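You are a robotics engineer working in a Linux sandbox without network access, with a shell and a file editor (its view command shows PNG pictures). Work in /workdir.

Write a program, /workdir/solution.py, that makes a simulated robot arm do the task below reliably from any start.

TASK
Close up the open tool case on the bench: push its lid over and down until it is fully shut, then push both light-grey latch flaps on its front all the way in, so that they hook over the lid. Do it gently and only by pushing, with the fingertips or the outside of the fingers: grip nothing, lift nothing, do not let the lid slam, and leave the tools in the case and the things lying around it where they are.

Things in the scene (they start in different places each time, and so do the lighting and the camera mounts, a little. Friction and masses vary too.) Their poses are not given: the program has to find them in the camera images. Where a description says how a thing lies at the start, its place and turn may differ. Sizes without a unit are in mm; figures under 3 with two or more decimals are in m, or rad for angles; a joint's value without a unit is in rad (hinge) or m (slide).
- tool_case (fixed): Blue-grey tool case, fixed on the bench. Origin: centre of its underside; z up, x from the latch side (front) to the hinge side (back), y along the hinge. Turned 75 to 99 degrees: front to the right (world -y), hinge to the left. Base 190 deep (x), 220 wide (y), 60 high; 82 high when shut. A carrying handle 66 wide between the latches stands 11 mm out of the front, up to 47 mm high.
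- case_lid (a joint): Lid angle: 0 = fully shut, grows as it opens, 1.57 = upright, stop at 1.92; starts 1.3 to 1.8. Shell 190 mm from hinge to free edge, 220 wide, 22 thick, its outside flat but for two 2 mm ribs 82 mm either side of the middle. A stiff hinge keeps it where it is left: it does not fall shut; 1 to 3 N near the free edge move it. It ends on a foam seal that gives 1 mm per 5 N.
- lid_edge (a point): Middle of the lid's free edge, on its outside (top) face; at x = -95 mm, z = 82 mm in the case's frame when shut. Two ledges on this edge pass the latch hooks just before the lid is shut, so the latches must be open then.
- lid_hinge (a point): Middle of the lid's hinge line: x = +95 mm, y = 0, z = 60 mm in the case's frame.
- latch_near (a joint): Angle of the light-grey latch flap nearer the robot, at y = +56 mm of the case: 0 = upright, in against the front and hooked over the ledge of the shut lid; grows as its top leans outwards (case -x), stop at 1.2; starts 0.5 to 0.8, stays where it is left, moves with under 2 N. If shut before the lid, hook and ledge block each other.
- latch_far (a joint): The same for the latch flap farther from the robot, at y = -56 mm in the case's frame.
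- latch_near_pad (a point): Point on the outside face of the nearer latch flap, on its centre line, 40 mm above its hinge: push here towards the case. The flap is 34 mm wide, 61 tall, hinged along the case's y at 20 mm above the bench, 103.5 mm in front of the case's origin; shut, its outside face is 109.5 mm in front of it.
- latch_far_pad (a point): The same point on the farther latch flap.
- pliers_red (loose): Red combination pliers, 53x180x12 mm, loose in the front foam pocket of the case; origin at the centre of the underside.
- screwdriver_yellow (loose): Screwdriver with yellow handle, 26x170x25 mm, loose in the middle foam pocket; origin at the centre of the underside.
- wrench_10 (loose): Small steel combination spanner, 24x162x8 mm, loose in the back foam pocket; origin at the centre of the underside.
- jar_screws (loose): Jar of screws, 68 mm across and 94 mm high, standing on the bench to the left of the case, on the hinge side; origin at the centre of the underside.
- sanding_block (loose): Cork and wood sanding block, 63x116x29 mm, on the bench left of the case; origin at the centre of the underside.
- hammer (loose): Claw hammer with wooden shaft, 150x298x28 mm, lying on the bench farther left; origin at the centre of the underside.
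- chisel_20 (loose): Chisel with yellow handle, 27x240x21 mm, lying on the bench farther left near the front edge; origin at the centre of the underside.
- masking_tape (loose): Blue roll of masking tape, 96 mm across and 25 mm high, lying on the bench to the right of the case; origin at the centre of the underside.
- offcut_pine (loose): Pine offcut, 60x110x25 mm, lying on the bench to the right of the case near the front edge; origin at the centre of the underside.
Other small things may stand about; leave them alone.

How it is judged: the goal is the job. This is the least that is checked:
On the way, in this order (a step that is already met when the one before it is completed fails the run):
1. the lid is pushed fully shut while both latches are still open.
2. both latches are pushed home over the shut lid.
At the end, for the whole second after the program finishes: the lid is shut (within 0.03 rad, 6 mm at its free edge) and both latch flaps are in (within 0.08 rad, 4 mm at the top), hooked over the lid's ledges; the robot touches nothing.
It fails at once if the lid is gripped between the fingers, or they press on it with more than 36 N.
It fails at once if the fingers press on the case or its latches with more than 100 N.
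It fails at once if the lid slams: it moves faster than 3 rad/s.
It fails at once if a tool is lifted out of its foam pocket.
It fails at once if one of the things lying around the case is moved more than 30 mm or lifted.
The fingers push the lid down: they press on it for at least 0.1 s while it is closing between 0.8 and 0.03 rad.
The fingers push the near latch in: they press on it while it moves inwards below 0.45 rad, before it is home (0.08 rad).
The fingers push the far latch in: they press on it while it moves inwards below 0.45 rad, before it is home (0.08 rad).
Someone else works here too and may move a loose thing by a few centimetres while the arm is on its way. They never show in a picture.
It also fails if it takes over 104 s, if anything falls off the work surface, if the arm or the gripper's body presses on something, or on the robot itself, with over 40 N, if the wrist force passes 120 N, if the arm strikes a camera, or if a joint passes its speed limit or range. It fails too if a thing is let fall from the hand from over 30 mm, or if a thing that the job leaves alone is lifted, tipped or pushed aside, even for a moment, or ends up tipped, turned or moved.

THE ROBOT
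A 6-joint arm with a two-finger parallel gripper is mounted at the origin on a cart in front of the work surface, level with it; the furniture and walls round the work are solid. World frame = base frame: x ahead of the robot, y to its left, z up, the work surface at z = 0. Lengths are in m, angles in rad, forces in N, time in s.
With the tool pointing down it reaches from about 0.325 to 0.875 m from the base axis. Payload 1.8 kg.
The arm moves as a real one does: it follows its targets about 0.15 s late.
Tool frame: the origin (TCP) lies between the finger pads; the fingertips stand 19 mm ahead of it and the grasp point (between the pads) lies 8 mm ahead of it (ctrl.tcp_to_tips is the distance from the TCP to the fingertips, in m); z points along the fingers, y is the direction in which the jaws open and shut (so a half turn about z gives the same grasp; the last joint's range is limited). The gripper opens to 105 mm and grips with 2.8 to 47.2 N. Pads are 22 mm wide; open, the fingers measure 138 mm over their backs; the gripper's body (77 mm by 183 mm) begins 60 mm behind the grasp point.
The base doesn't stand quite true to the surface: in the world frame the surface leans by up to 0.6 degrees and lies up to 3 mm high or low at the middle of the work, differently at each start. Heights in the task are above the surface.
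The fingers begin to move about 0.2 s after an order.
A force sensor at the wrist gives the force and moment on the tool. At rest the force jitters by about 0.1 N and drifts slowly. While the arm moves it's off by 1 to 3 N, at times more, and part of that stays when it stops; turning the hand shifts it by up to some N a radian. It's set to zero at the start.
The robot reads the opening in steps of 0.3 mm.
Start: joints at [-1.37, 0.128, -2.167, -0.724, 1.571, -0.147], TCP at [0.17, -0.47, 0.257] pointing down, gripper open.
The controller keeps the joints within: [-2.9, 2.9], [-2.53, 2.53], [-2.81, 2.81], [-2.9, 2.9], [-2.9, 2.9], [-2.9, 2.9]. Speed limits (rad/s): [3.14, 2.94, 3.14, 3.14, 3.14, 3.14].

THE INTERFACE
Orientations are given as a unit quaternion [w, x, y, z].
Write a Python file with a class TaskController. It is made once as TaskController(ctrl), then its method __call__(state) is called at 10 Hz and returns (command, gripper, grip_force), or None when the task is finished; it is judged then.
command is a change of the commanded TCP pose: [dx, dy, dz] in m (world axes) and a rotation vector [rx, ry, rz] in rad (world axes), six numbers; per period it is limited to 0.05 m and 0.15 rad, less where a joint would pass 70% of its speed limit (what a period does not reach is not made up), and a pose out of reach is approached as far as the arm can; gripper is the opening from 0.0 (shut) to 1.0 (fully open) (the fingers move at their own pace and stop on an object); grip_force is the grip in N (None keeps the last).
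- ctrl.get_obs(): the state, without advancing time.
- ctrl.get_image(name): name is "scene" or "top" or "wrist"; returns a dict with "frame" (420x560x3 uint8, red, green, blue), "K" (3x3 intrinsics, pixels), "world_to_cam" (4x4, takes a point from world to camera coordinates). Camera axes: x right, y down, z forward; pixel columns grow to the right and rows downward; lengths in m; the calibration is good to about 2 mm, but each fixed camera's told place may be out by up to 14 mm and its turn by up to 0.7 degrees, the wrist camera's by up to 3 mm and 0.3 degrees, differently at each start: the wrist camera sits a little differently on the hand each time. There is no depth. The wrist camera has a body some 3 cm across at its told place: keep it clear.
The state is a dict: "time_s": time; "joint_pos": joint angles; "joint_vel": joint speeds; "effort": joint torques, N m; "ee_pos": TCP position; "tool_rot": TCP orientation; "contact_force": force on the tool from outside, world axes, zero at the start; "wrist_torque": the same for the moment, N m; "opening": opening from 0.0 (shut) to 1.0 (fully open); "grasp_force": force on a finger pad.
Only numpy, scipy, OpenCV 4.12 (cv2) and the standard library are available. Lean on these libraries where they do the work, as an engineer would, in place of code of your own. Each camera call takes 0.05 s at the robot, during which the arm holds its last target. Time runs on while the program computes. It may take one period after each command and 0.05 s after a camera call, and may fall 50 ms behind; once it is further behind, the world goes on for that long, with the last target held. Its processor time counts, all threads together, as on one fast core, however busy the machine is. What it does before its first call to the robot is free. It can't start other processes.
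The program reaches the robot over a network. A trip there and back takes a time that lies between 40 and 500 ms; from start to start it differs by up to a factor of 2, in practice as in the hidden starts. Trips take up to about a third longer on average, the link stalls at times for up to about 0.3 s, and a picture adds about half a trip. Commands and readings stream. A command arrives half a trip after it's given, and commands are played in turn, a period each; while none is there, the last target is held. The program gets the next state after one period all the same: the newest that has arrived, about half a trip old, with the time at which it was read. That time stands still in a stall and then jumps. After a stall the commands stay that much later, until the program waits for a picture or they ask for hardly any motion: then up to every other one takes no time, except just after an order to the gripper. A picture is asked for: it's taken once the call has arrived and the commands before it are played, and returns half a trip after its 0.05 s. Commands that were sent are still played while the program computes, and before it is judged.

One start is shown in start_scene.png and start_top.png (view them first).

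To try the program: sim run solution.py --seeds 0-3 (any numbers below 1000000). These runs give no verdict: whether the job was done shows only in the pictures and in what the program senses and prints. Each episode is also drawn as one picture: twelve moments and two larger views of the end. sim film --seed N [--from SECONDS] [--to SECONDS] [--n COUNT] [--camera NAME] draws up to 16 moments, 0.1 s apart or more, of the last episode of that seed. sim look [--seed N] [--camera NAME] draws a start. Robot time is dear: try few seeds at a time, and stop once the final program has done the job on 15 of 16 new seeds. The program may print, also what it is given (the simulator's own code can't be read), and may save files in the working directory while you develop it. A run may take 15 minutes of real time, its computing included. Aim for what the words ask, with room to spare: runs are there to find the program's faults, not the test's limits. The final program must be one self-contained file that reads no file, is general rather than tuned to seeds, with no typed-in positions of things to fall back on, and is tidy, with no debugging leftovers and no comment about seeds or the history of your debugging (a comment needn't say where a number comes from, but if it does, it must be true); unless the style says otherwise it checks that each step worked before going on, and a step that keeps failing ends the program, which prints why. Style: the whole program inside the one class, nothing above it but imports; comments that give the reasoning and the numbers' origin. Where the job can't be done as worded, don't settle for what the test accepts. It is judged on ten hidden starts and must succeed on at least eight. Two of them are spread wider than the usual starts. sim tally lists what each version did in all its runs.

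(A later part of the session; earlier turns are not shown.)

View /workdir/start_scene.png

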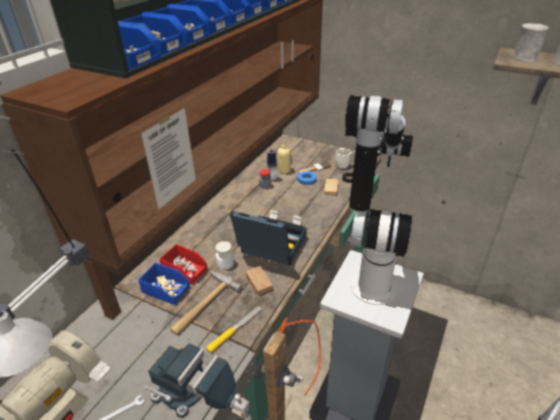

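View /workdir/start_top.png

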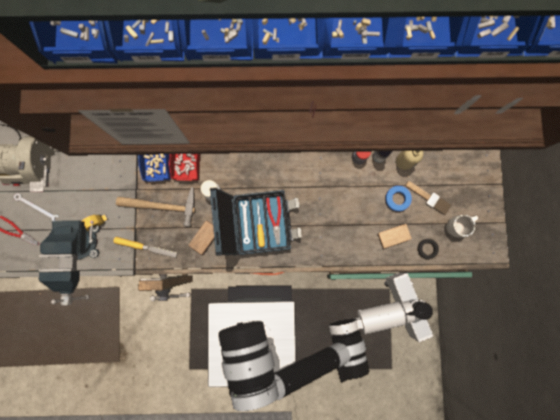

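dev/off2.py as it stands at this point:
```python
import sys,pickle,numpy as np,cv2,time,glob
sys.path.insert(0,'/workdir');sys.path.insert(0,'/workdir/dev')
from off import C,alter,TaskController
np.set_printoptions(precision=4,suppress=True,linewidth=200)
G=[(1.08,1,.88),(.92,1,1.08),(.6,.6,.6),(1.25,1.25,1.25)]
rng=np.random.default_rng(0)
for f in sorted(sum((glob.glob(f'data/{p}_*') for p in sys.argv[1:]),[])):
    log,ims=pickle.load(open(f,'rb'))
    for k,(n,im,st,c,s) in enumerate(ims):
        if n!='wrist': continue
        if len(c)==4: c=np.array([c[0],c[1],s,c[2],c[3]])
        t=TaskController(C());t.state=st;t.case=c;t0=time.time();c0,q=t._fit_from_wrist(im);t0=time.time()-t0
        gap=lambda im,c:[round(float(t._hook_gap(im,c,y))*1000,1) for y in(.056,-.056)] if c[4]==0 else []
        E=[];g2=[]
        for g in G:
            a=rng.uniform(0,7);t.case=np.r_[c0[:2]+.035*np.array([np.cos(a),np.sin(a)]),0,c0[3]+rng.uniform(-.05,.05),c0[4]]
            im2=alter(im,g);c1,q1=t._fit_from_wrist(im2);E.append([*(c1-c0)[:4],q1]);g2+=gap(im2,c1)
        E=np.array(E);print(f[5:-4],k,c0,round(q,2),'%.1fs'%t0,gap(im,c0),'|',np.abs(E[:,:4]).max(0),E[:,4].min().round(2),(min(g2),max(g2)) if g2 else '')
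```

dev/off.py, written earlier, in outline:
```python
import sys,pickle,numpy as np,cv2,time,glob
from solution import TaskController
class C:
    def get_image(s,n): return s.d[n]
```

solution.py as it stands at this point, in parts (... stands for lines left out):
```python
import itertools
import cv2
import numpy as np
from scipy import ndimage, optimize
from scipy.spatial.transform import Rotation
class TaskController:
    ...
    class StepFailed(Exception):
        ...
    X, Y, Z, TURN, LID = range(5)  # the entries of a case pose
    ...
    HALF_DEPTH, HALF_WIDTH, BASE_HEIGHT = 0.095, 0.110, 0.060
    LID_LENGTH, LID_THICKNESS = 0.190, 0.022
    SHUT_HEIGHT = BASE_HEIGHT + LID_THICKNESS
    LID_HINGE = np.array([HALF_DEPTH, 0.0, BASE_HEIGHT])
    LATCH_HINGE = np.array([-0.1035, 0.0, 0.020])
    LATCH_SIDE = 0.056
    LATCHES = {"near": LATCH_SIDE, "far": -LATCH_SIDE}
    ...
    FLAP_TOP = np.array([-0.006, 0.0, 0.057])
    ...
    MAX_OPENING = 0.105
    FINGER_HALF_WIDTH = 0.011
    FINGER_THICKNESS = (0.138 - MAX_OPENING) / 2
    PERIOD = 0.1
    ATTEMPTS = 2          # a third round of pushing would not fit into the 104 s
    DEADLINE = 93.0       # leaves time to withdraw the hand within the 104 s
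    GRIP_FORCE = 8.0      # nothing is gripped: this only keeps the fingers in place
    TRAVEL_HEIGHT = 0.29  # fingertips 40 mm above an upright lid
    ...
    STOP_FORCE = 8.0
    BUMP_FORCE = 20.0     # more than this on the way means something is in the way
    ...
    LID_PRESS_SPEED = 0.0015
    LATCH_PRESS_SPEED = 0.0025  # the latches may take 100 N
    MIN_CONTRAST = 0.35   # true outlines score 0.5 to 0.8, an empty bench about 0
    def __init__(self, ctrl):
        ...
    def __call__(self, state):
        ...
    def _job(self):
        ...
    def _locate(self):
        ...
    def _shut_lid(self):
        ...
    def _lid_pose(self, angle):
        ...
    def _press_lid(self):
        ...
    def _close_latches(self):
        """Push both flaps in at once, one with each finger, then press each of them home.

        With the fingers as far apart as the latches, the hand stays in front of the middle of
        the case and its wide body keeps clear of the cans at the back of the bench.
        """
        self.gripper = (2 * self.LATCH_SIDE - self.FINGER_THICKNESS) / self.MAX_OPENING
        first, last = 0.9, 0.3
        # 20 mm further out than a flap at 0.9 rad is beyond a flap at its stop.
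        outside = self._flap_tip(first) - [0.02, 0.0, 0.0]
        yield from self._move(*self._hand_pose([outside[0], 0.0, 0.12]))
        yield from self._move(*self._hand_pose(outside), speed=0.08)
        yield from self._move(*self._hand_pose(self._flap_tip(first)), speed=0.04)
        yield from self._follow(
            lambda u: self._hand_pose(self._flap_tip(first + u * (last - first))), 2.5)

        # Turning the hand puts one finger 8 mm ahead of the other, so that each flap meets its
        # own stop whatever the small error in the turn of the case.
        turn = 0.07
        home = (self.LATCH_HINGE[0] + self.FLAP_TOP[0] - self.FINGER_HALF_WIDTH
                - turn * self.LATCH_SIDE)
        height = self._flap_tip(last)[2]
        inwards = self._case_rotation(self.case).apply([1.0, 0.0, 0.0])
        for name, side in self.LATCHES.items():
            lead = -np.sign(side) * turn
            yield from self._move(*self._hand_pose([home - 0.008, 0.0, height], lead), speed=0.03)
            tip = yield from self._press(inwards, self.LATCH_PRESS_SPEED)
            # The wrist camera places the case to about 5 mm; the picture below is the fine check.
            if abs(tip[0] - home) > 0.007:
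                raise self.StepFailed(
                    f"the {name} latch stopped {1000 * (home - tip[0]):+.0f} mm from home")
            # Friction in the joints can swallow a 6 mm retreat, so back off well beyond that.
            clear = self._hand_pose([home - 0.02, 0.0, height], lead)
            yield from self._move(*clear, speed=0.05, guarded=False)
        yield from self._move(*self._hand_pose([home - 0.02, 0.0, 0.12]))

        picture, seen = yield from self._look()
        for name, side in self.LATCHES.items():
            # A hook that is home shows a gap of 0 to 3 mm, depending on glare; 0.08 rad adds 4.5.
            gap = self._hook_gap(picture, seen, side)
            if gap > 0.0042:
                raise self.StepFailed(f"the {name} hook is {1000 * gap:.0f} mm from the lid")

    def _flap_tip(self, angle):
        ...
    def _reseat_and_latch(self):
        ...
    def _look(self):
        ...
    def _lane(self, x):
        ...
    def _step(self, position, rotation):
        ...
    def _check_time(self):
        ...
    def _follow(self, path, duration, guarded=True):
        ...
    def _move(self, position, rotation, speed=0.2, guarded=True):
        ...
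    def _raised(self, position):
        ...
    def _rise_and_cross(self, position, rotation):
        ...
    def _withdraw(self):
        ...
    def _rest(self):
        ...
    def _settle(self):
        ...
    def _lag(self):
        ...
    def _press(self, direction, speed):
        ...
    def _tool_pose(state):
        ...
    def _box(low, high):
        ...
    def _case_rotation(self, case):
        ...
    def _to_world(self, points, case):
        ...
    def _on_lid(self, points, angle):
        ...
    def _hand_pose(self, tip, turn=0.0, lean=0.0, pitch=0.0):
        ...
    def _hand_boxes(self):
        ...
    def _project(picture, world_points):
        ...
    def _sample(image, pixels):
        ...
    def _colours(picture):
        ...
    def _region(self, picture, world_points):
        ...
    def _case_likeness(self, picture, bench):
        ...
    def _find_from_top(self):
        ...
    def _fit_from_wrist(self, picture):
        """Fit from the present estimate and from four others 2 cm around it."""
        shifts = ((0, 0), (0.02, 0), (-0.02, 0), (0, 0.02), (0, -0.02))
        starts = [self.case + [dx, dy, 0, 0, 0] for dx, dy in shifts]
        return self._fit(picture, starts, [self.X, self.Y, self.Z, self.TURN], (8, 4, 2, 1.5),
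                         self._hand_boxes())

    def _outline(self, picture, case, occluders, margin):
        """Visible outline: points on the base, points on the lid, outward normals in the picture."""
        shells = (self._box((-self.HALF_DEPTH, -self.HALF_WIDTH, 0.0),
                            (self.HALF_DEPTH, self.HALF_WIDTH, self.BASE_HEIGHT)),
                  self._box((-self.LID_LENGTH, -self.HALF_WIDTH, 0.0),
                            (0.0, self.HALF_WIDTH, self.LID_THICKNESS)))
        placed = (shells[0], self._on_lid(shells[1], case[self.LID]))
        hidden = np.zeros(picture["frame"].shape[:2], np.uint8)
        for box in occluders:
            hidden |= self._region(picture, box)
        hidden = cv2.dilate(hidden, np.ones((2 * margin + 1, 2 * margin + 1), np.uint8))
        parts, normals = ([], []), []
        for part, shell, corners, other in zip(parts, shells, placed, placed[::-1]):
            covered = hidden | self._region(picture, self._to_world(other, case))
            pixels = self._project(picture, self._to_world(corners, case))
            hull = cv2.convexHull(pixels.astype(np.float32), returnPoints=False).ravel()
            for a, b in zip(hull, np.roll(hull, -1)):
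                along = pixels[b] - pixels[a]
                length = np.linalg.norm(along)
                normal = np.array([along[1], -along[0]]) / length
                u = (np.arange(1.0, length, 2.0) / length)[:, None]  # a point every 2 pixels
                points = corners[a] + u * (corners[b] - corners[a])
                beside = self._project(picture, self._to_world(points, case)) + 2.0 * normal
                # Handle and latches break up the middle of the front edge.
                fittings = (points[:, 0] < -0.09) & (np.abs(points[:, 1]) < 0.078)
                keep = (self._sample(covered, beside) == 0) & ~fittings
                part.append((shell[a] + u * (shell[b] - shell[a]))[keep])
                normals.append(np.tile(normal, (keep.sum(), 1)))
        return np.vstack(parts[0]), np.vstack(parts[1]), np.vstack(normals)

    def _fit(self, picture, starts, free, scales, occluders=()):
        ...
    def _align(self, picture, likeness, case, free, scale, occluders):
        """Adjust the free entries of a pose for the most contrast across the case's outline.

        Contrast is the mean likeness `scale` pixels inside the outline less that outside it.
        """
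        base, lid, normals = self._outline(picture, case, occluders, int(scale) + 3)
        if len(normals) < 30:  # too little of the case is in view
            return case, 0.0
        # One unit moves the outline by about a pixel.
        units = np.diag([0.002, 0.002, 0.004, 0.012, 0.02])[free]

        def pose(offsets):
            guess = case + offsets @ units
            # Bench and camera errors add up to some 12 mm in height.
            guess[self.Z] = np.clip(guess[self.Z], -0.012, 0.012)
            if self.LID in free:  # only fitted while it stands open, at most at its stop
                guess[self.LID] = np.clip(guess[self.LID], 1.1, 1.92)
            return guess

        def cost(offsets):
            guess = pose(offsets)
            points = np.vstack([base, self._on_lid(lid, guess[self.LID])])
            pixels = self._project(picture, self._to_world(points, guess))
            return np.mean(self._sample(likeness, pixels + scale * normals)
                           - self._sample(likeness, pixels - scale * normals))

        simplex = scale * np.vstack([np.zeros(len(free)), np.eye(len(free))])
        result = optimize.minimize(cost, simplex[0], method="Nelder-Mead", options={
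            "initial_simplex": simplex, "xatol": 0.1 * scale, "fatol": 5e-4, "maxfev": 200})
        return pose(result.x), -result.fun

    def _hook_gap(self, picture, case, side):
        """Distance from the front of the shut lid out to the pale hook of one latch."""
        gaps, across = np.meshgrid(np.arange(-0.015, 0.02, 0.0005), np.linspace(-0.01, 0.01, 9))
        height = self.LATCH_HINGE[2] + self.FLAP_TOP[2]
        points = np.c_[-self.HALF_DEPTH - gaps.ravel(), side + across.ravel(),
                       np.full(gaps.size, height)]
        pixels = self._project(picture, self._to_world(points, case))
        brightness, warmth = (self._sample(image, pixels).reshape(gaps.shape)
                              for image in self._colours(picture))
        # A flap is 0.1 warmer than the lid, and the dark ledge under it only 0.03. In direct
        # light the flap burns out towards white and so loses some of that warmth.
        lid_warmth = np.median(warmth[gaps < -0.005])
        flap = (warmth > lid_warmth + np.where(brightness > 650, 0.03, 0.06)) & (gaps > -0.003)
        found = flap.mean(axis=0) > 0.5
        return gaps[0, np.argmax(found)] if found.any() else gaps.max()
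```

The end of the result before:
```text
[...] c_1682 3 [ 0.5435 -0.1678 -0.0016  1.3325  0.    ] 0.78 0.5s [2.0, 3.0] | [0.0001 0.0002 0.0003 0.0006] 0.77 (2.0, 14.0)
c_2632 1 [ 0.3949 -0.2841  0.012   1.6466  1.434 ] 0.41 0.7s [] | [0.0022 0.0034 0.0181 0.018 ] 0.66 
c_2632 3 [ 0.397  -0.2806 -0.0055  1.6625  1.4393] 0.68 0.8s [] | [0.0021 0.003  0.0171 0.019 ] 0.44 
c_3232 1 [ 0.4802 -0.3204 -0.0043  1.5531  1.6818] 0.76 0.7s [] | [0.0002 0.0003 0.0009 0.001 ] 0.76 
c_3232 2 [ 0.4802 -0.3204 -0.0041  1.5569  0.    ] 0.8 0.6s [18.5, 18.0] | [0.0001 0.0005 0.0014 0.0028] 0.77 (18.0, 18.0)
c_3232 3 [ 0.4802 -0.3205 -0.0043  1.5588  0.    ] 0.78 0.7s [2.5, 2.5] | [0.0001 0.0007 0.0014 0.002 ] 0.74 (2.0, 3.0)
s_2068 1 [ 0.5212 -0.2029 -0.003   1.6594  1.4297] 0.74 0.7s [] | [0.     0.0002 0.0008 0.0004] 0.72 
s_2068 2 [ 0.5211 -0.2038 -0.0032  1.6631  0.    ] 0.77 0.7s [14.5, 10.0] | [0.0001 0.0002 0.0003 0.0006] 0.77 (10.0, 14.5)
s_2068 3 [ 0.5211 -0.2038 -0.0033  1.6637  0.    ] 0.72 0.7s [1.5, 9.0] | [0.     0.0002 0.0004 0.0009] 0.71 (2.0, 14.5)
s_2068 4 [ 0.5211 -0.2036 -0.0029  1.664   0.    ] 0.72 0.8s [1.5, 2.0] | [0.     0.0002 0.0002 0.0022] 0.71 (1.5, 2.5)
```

```bash
cd /workdir; python3 - <<'E'
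s=open('solution.py').read()
def rep(a,b,n=1):
    global s
    assert s.count(a)==n,(a,s.count(a))
    s=s.replace(a,b)
rep("""            # Bench and camera errors add up to some 12 mm in height.
            guess[self.Z] = np.clip(guess[self.Z], -0.012, 0.012)
""","")
rep("""            return np.mean(self._sample(likeness, pixels + scale * normals)
                           - self._sample(likeness, pixels - scale * normals))
""","""            contrast = np.mean(self._sample(likeness, pixels - scale * normals)
                               - self._sample(likeness, pixels + scale * normals))
            # Bench and camera errors make up to about 10 mm in height. This pull keeps the height
            # from wandering at the coarse scales and when one side of the case is not seen.
            return 0.01 * scale * (guess[self.Z] / 0.01) ** 2 - contrast
""")
rep("np.where(brightness > 650, 0.03, 0.06))","np.interp(brightness, [600, 750], [0.06, 0.01]))")
rep("""        flap = (warmth > lid_warmth + np.interp(brightness, [600, 750], [0.06, 0.01])) & (gaps > -0.003)
""","""        needed = np.interp(brightness, [600, 750], [0.06, 0.01])
        flap = (warmth > lid_warmth + needed) & (gaps > -0.003)
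""")
rep("a gap of 0 to 3 mm, depending on glare; 0.08 rad adds 4.5.","a gap of about 2.5 mm; 3 mm more is 0.05 rad.")
rep("gap > 0.0042","gap > 0.0055")
open('solution.py','w').write(s)
E
python3 dev/off2.py a b > o1.txt & python3 dev/off2.py c s > o2.txt &
python3 dev/spread.py | head -1; wait; cat o1.txt o2.txt; rm o1.txt o2.txt
```

View /workdir/pics/a.png

```text
[ 0.3961 -0.3252  0.      1.3188  1.3264  0.5106] [0.5409 0.014  0.     1.7192 1.92   0.7713]
a_2245 1 [ 0.4473 -0.2202 -0.0054  1.5498  1.4732] 0.77 0.7s [] | [0.0001 0.0005 0.0008 0.0025] 0.75 
a_2245 2 [ 0.4472 -0.2206 -0.0063  1.5477  0.    ] 0.79 0.7s [18.0, 17.5] | [0.0001 0.0006 0.0011 0.0037] 0.74 (17.0, 18.0)
a_2245 3 [ 0.4472 -0.2205 -0.0058  1.5529  0.    ] 0.76 0.7s [3.0, 3.0] | [0.0001 0.0002 0.0007 0.0015] 0.74 (2.5, 3.0)
a_2934 1 [ 0.4594 -0.2917 -0.0007  1.3192  1.7035] 0.78 0.7s [] | [0.0001 0.0003 0.0006 0.0015] 0.78 
a_2934 2 [ 0.4591 -0.2922 -0.0013  1.3266  0.    ] 0.78 0.7s [18.5, 18.5] | [0.0001 0.0002 0.0003 0.0009] 0.78 (18.0, 18.5)
a_2934 3 [ 0.459  -0.2926 -0.0014  1.3231  0.    ] 0.77 0.7s [3.0, 3.0] | [0.0001 0.0001 0.0002 0.0008] 0.77 (2.5, 3.5)
b_1224 1 [ 0.4638 -0.1192 -0.0054  1.3218  1.6192] 0.77 0.7s [] | [0.0001 0.0002 0.0002 0.0004] 0.77 
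b_1224 2 [ 0.4635 -0.1198 -0.0067  1.3294  0.    ] 0.79 0.7s [17.0, 17.5] | [0.     0.0002 0.0002 0.0012] 0.79 (17.0, 17.5)
b_1224 3 [ 0.4635 -0.1199 -0.0064  1.327   0.    ] 0.75 0.8s [1.5, 1.5] | [0.0001 0.0001 0.0003 0.0014] 0.75 (1.5, 1.5)
b_1741 1 [ 0.4313 -0.1705 -0.0026  1.5632  1.7024] 0.75 0.7s [] | [0.0001 0.     0.0002 0.0004] 0.75 
b_1741 2 [ 0.4312 -0.1711 -0.0035  1.5704  0.    ] 0.79 0.7s [18.0, 17.5] | [0.     0.0001 0.0001 0.0005] 0.78 (17.5, 19.0)
b_1741 3 [ 0.4312 -0.1711 -0.0035  1.5721  0.    ] 0.76 0.6s [2.0, 2.5] | [0.     0.0001 0.     0.0012] 0.76 (2.0, 3.5)
b_2187 1 [ 0.4588 -0.2151 -0.0032  1.4121  1.5524] 0.73 0.6s [] | [0.0001 0.0001 0.0006 0.0008] 0.73 
b_2187 2 [ 0.4586 -0.2159 -0.0036  1.4209  0.    ] 0.78 0.6s [17.5, 11.0] | [0.     0.0002 0.0003 0.001 ] 0.77 (11.0, 19.5)
b_2187 3 [ 0.4587 -0.2158 -0.0035  1.4157  0.    ] 0.73 0.5s [3.0, 3.5] | [0.     0.0002 0.0002 0.0007] 0.73 (2.5, 16.0)
b_824 1 [ 0.493  -0.0811 -0.0002  1.5248  1.5274] 0.79 0.7s [] | [0.0001 0.0001 0.0005 0.0004] 0.79 
b_824 2 [ 0.4929 -0.0812 -0.001   1.5298  0.    ] 0.79 0.7s [16.5, 17.0] | [0.     0.0001 0.0002 0.0011] 0.79 (16.5, 18.5)
b_824 3 [ 0.4929 -0.081  -0.001   1.5283  0.    ] 0.76 0.6s [2.0, 2.0] | [0.0001 0.0002 0.0004 0.0006] 0.76 (2.0, 2.0)
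c_1670 1 [ 0.4862 -0.1617 -0.0078  1.7054  1.7771] 0.78 0.7s [] | [0.0002 0.001  0.0026 0.0025] 0.64 
c_1670 2 [ 0.4862 -0.1622 -0.008   1.7118  0.    ] 0.77 0.7s [18.5, 18.0] | [0.0003 0.0002 0.001  0.003 ] 0.66 (18.0, 19.0)
c_1670 3 [ 0.4861 -0.1621 -0.0073  1.712   0.    ] 0.74 0.7s [3.0, 2.0] | [0.0001 0.0002 0.0003 0.0006] 0.7 (2.0, 15.0)
c_1682 1 [ 0.5438 -0.1673 -0.0019  1.3309  1.3695] 0.79 0.6s [] | [0.0002 0.0007 0.0021 0.0008] 0.73 
c_1682 2 [ 0.5435 -0.1679 -0.0021  1.3337  0.    ] 0.79 0.6s [16.5, 17.0] | [0.0001 0.0001 0.0002 0.0015] 0.78 (16.0, 18.5)
c_1682 3 [ 0.5436 -0.1678 -0.0016  1.3329  0.    ] 0.78 0.6s [2.0, 3.0] | [0.0001 0.0002 0.0003 0.0005] 0.77 (2.0, 14.0)
c_2632 1 [ 0.397  -0.281  -0.0059  1.6645  1.434 ] 0.68 0.7s [] | [0.     0.0003 0.0002 0.0025] 0.66 
c_2632 3 [ 0.397  -0.2805 -0.0055  1.6629  1.4393] 0.67 0.7s [] | [0.0001 0.0013 0.0006 0.0011] 0.65 
c_3232 1 [ 0.4802 -0.3204 -0.0039  1.5525  1.6818] 0.76 0.7s [] | [0.0002 0.0002 0.0007 0.0011] 0.76 
c_3232 2 [ 0.4802 -0.3204 -0.004   1.5566  0.    ] 0.79 0.7s [18.5, 18.0] | [0.0001 0.0006 0.0014 0.0033] 0.77 (17.5, 18.0)
c_3232 3 [ 0.4802 -0.3206 -0.0043  1.5591  0.    ] 0.77 0.8s [2.5, 2.5] | [0.0001 0.0008 0.0016 0.0019] 0.74 (2.0, 2.5)
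s_2068 1 [ 0.5212 -0.203  -0.0027  1.6588  1.4297] 0.74 0.6s [] | [0.0001 0.0002 0.0006 0.0012] 0.72 
s_2068 2 [ 0.5211 -0.2038 -0.0033  1.6631  0.    ] 0.77 0.6s [14.5, 10.0] | [0.     0.0001 0.0001 0.0009] 0.76 (9.5, 14.5)
s_2068 3 [ 0.5211 -0.2036 -0.0033  1.6643  0.    ] 0.72 0.6s [3.0, 9.0] | [0.0001 0.0002 0.0004 0.0013] 0.71 (2.0, 14.5)
s_2068 4 [ 0.5211 -0.2036 -0.0029  1.6629  0.    ] 0.71 0.6s [2.0, 2.0] | [0.     0.0002 0.0002 0.0008] 0.71 (1.5, 2.5)
```

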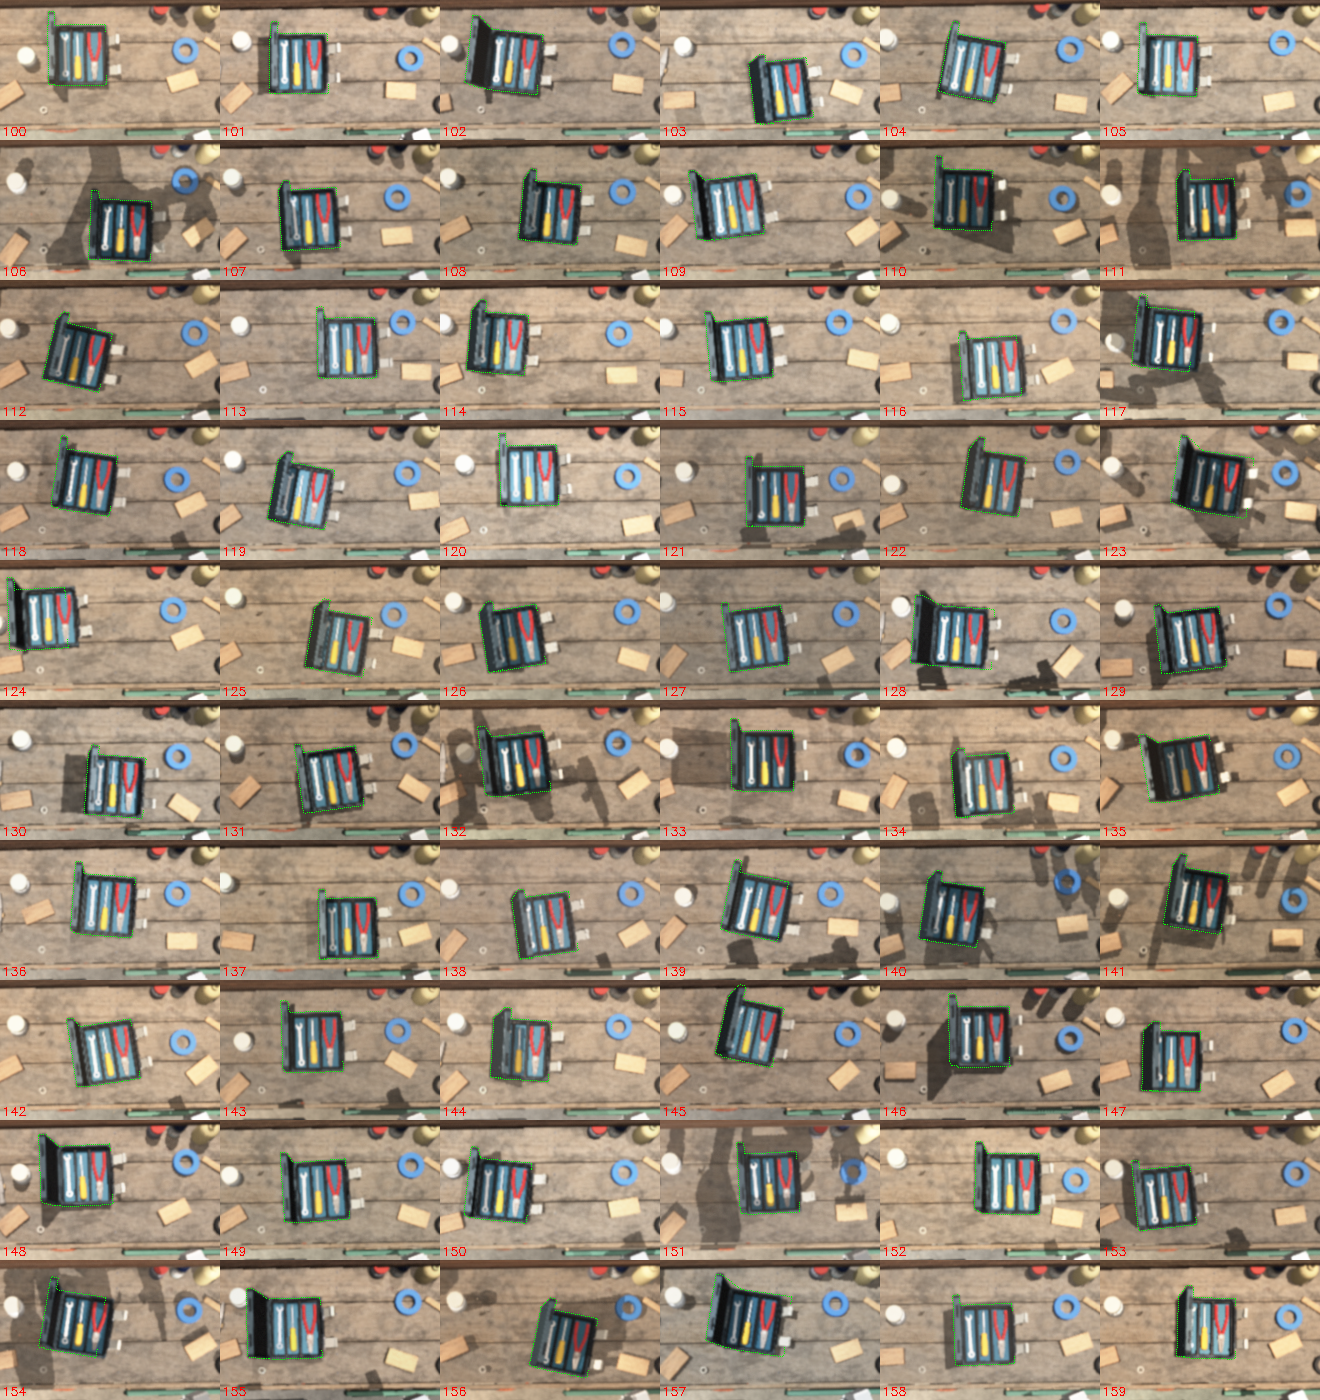

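```bash
cd /workdir; python3 - <<'E'
s=open('solution.py').read()
def rep(a,b,n=1):
    global s
    assert s.count(a)==n,(a,s.count(a))
    s=s.replace(a,b)
rep("def _outline(self, picture, case, occluders, margin):","def _outline(self, picture, case, occluders, scale):")
rep("self._outline(picture, case, occluders, int(scale) + 3)","self._outline(picture, case, occluders, scale)")
rep("""        hidden = cv2.dilate(hidden, np.ones((2 * margin + 1, 2 * margin + 1), np.uint8))
""","""        hidden = cv2.dilate(hidden, np.ones((3, 3), np.uint8), iterations=int(scale) + 3)
        # Handle and latches break up the middle of the front edge. That matters only where the
        # scale is finer than some 4 mm; at coarser scales the fit needs the whole edge.
        distance = picture["world_to_cam"][2] @ np.r_[case[:3], 1.0]
        fine = scale * distance / picture["K"][0, 0] < 0.004
""")
rep("""                # Handle and latches break up the middle of the front edge.
                fittings = (points""","""                fittings = fine & (points""")
open('solution.py','w').write(s)
E
python3 dev/off2.py a b > o1.txt & python3 dev/off2.py c s > o2.txt &
python3 dev/spread.py | head -1; wait; cat o1.txt o2.txt | cut -c1-150; rm o1.txt o2.txt
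python3 -c "
import cv2;a=cv2.imread('pics/a.png');cv2.imwrite('pics/a.png',cv2.resize(a,None,fx=1.45,fy=1.4))"
```

View /workdir/pics/a.png

```text
[ 0.396  -0.327   0.      1.3188  1.3295  0.4507] [ 0.5407 -0.0268  0.      1.7192  1.92    0.7644]
a_2245 1 [ 0.4473 -0.2202 -0.0051  1.5506  1.4732] 0.77 0.6s [] | [0.0002 0.0002 0.0007 0.0016] 0.75 
a_2245 2 [ 0.4473 -0.2208 -0.0061  1.5481  0.    ] 0.79 0.7s [17.5, 17.5] | [0.0001 0.0004 0.0008 0.0026] 0.74 (17.0, 18.0)
a_2245 3 [ 0.4473 -0.2205 -0.0058  1.5528  0.    ] 0.76 0.7s [3.0, 3.0] | [0.0001 0.0003 0.0006 0.0013] 0.74 (2.5, 3.0)
a_2934 1 [ 0.4594 -0.2917 -0.0008  1.3198  1.7035] 0.78 0.7s [] | [0.0001 0.0003 0.0005 0.0008] 0.78 
a_2934 2 [ 0.459  -0.2923 -0.0011  1.3265  0.    ] 0.78 0.7s [18.0, 18.0] | [0.0001 0.0002 0.0003 0.0008] 0.78 (18.0, 18.5)
a_2934 3 [ 0.459  -0.2927 -0.0013  1.324   0.    ] 0.77 0.7s [3.0, 3.0] | [0.0001 0.0001 0.0002 0.0007] 0.77 (2.0, 3.5)
b_1224 1 [ 0.4639 -0.1191 -0.0057  1.3218  1.6192] 0.77 0.7s [] | [0.     0.0001 0.0003 0.0003] 0.77 
b_1224 2 [ 0.4635 -0.1198 -0.0067  1.3293  0.    ] 0.79 0.6s [17.0, 17.5] | [0.0001 0.0001 0.0002 0.0003] 0.78 (17.0, 17.5)
b_1224 3 [ 0.4634 -0.1199 -0.0066  1.3279  0.    ] 0.76 0.6s [1.5, 1.5] | [0.0001 0.0001 0.0002 0.0005] 0.75 (1.5, 1.5)
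b_1741 1 [ 0.4313 -0.1705 -0.0026  1.5629  1.7024] 0.75 0.7s [] | [0.0001 0.0001 0.0001 0.0013] 0.75 
b_1741 2 [ 0.4312 -0.1712 -0.0033  1.5706  0.    ] 0.79 0.6s [17.5, 17.5] | [0.     0.0002 0.0003 0.0007] 0.78 (17.5, 19.0)
b_1741 3 [ 0.4313 -0.1712 -0.0035  1.5716  0.    ] 0.76 0.7s [2.0, 2.5] | [0.0001 0.     0.0001 0.0003] 0.76 (2.0, 3.5)
b_2187 1 [ 0.4588 -0.2152 -0.0031  1.4131  1.5524] 0.73 0.7s [] | [0.0001 0.0002 0.0005 0.0013] 0.73 
b_2187 2 [ 0.4586 -0.2158 -0.0036  1.4209  0.    ] 0.78 0.6s [17.5, 11.5] | [0.0001 0.0002 0.0004 0.0008] 0.77 (11.0, 19.0)
b_2187 3 [ 0.4587 -0.2157 -0.0035  1.4159  0.    ] 0.73 0.6s [3.0, 3.5] | [0.     0.0001 0.0002 0.001 ] 0.73 (3.0, 16.0)
b_824 1 [ 0.493  -0.0811 -0.0002  1.5251  1.5274] 0.79 0.6s [] | [0.0001 0.0002 0.0005 0.0005] 0.79 
b_824 2 [ 0.4929 -0.0812 -0.0011  1.5303  0.    ] 0.79 0.7s [16.5, 17.0] | [0.0001 0.0001 0.0002 0.0004] 0.79 (16.5, 18.5)
b_824 3 [ 0.4928 -0.0809 -0.001   1.5286  0.    ] 0.76 0.6s [2.0, 2.0] | [0.0001 0.0003 0.0004 0.0007] 0.76 (2.0, 2.0)
c_1670 1 [ 0.4862 -0.1616 -0.0079  1.7063  1.7771] 0.78 0.7s [] | [0.0002 0.001  0.0026 0.0022] 0.64 
c_1670 2 [ 0.4861 -0.1622 -0.0079  1.7126  0.    ] 0.77 0.7s [18.5, 18.0] | [0.0002 0.0002 0.0008 0.0011] 0.66 (18.0, 19.0)
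c_1670 3 [ 0.4861 -0.162  -0.0073  1.7119  0.    ] 0.74 0.6s [3.0, 2.0] | [0.0001 0.0003 0.0004 0.0008] 0.7 (2.0, 15.0)
c_1682 1 [ 0.5438 -0.1672 -0.0017  1.3308  1.3695] 0.79 0.7s [] | [0.0002 0.0007 0.002  0.0008] 0.73 
c_1682 2 [ 0.5435 -0.1679 -0.0021  1.3332  0.    ] 0.79 0.7s [16.5, 17.0] | [0.0001 0.0002 0.0002 0.0016] 0.78 (16.0, 18.5)
c_1682 3 [ 0.5435 -0.1677 -0.0018  1.3324  0.    ] 0.78 0.6s [2.0, 3.0] | [0.0001 0.0001 0.0001 0.0002] 0.77 (2.0, 14.0)
c_2632 1 [ 0.397  -0.2809 -0.0058  1.6642  1.434 ] 0.68 0.8s [] | [0.0001 0.0004 0.0004 0.0022] 0.66 
c_2632 3 [ 0.397  -0.2806 -0.0056  1.6632  1.4393] 0.67 0.7s [] | [0.0001 0.0011 0.0002 0.0012] 0.65 
c_3232 1 [ 0.4802 -0.3204 -0.0041  1.5525  1.6818] 0.76 0.6s [] | [0.0002 0.0002 0.0007 0.0019] 0.76 
c_3232 2 [ 0.4802 -0.3204 -0.004   1.5571  0.    ] 0.79 0.6s [18.5, 18.0] | [0.0001 0.0006 0.0015 0.0032] 0.77 (17.5, 18.5)
c_3232 3 [ 0.4802 -0.3205 -0.0043  1.559   0.    ] 0.77 0.6s [2.5, 2.5] | [0.0001 0.0009 0.0015 0.0019] 0.74 (2.0, 3.0)
s_2068 1 [ 0.5212 -0.203  -0.0028  1.6595  1.4297] 0.74 0.6s [] | [0.     0.0002 0.0007 0.0005] 0.72 
s_2068 2 [ 0.5211 -0.2038 -0.0034  1.6629  0.    ] 0.77 0.7s [10.5, 10.0] | [0.0001 0.0001 0.0003 0.0007] 0.76 (10.0, 14.5)
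s_2068 3 [ 0.5211 -0.2038 -0.0032  1.6627  0.    ] 0.72 0.6s [3.0, 9.0] | [0.0001 0.0002 0.0003 0.0018] 0.71 (2.0, 14.5)
s_2068 4 [ 0.5211 -0.2038 -0.0028  1.6625  0.    ] 0.71 0.6s [1.5, 2.0] | [0.     0.0001 0.0001 0.0015] 0.71 (1.5, 2.5)
```

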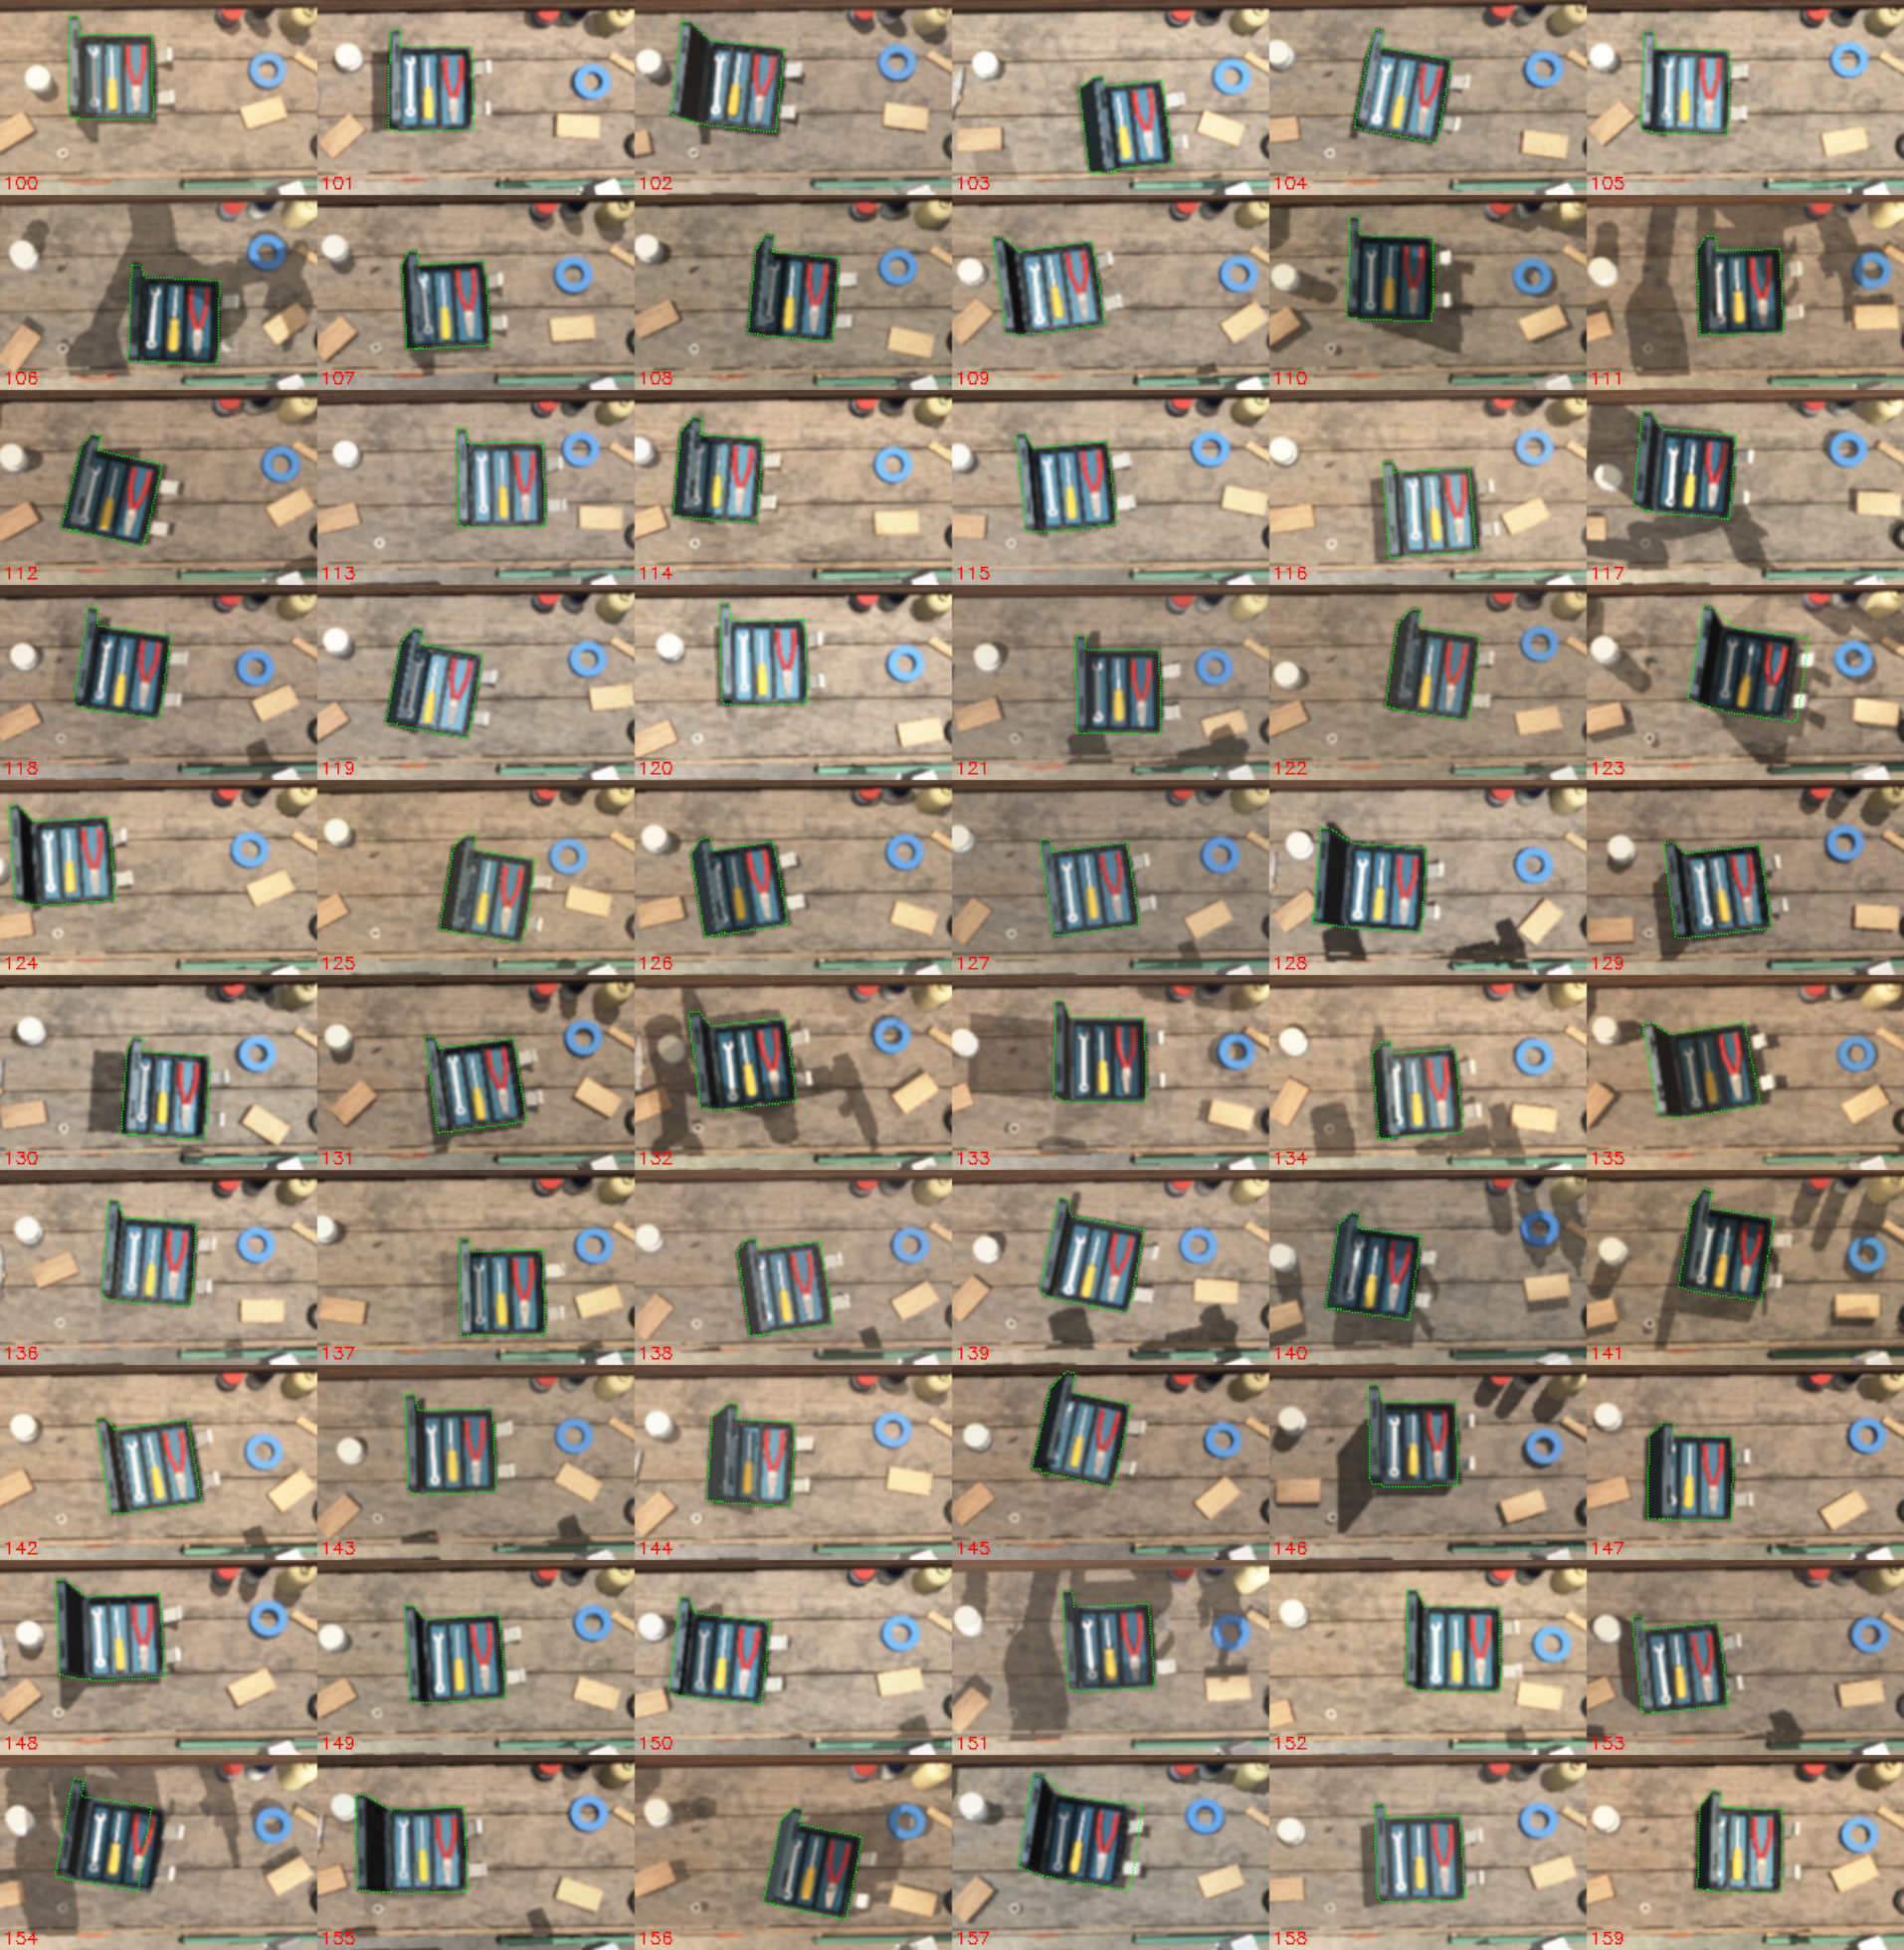

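```bash
cd /workdir; python3 - <<'E'
import sys,pickle,numpy as np,cv2
sys.path.insert(0,'/workdir');sys.path.insert(0,'/workdir/dev')
from off import *
ref=pickle.load(open('data/p0_4.pkl','rb'))['top'];V=[]
class T(TaskController):
    def _align(s,p,l,c,f,sc,o):
        r=super()._align(p,l,c,f,sc,o);print('  ',sc,c,r[0],round(r[1],3));s.L[sc]=l;return r
for s in(123,154,157):
    fr=cv2.imread(f'looks/{s}.png')[...,::-1].copy();im=dict(ref,frame=fr);c=C();c.d={'top':im};t=T(c);t.L={};print(s);t._find_from_top()
    V.append(cv2.vconcat([x[130:270,220:390] for x in(fr[...,::-1],*[cv2.cvtColor((t.L[k]*255).astype(np.uint8),8) for k in(6,1.5)])]))
cv2.imwrite('pics/a.png',cv2.resize(cv2.hconcat(V),None,fx=2.5,fy=2.5))
E
```

View /workdir/pics/a.png

```text
123
   6 [ 0.53  -0.2    0.     1.309  1.3  ] [ 0.5129 -0.237   0.      1.3946  1.5523] 0.623
   6 [ 0.53  -0.2    0.     1.309  1.8  ] [ 0.503  -0.2756  0.      1.3531  1.92  ] 0.685
   6 [ 0.53   -0.2     0.      1.7279  1.3   ] [ 0.5122 -0.2396  0.      1.4621  1.5437] 0.619
   6 [ 0.53   -0.2     0.      1.7279  1.8   ] [ 0.5042 -0.2769  0.      1.3869  1.92  ] 0.658
   3 [ 0.5129 -0.237   0.      1.3946  1.5523] [ 0.517  -0.2201  0.      1.3386  1.5289] 0.543
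   3 [ 0.503  -0.2756  0.      1.3531  1.92  ] [ 0.5071 -0.2585  0.      1.3655  1.7539] 0.793
   3 [ 0.5122 -0.2396  0.      1.4621  1.5437] [ 0.517  -0.2204  0.      1.3398  1.5282] 0.546
   3 [ 0.5042 -0.2769  0.      1.3869  1.92  ] [ 0.5014 -0.2847  0.      1.3716  1.92  ] 0.578
   1.5 [ 0.517  -0.2201  0.      1.3386  1.5289] [ 0.5165 -0.2196  0.      1.3439  1.5269] 0.516
   1.5 [ 0.5071 -0.2585  0.      1.3655  1.7539] [ 0.5074 -0.2585  0.      1.3605  1.7551] 0.738
   1.5 [ 0.517  -0.2204  0.      1.3398  1.5282] [ 0.5166 -0.2195  0.      1.3441  1.5257] 0.517
   1.5 [ 0.5014 -0.2847  0.      1.3716  1.92  ] [ 0.5011 -0.2865  0.      1.3587  1.92  ] 0.525
154
   6 [ 0.51  -0.08   0.     1.309  1.3  ] [ 0.4935 -0.117   0.      1.3817  1.4781] 0.659
   6 [ 0.51  -0.08   0.     1.309  1.8  ] [ 0.4803 -0.1721  0.      1.3589  1.92  ] 0.597
   6 [ 0.51   -0.08    0.      1.7279  1.3   ] [ 0.4932 -0.1202  0.      1.411   1.859 ] 0.578
   6 [ 0.51   -0.08    0.      1.7279  1.8   ] [ 0.4819 -0.175   0.      1.3973  1.92  ] 0.571
   3 [ 0.4935 -0.117   0.      1.3817  1.4781] [ 0.4972 -0.1028  0.      1.3448  1.454 ] 0.565
   3 [ 0.4803 -0.1721  0.      1.3589  1.92  ] [ 0.479  -0.1807  0.      1.3776  1.92  ] 0.553
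   3 [ 0.4932 -0.1202  0.      1.411   1.859 ] [ 0.4888 -0.1394  0.      1.3333  1.92  ] 0.521
   3 [ 0.4819 -0.175   0.      1.3973  1.92  ] [ 0.4789 -0.1807  0.      1.3762  1.92  ] 0.552
   1.5 [ 0.4972 -0.1028  0.      1.3448  1.454 ] [ 0.4975 -0.1008  0.      1.3467  1.451 ] 0.549
   1.5 [ 0.479  -0.1807  0.      1.3776  1.92  ] [ 0.4788 -0.181   0.      1.3686  1.92  ] 0.501
   1.5 [ 0.4888 -0.1394  0.      1.3333  1.92  ] [ 0.4886 -0.1387  0.      1.3402  1.92  ] 0.466
   1.5 [ 0.4789 -0.1807  0.      1.3762  1.92  ] [ 0.4788 -0.181   0.      1.3685  1.92  ] 0.501
157
   6 [ 0.52  -0.1    0.     1.309  1.3  ] [ 0.51   -0.13    0.      1.3946  1.4697] 0.601
   6 [ 0.52  -0.1    0.     1.309  1.8  ] [ 0.4972 -0.1834  0.      1.3645  1.92  ] 0.654
   6 [ 0.52   -0.1     0.      1.7279  1.3   ] [ 0.509  -0.1359  0.      1.4697  1.4738] 0.595
   6 [ 0.52   -0.1     0.      1.7279  1.8   ] [ 0.4989 -0.1849  0.      1.3993  1.92  ] 0.628
   3 [ 0.51   -0.13    0.      1.3946  1.4697] [ 0.5126 -0.1186  0.      1.3504  1.4653] 0.559
   3 [ 0.4972 -0.1834  0.      1.3645  1.92  ] [ 0.4957 -0.195   0.      1.3858  1.92  ] 0.561
   3 [ 0.509  -0.1359  0.      1.4697  1.4738] [ 0.5127 -0.1188  0.      1.3508  1.4684] 0.558
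   3 [ 0.4989 -0.1849  0.      1.3993  1.92  ] [ 0.4955 -0.1948  0.      1.3831  1.92  ] 0.561
   1.5 [ 0.5126 -0.1186  0.      1.3504  1.4653] [ 0.5121 -0.1181  0.      1.3416  1.4859] 0.508
   1.5 [ 0.4957 -0.195   0.      1.3858  1.92  ] [ 0.4956 -0.1957  0.      1.3761  1.92  ] 0.504
   1.5 [ 0.5127 -0.1188  0.      1.3508  1.4684] [ 0.512  -0.1181  0.      1.3416  1.4843] 0.508
   1.5 [ 0.4955 -0.1948  0.      1.3831  1.92  ] [ 0.4956 -0.1957  0.      1.3761  1.92  ] 0.504
```

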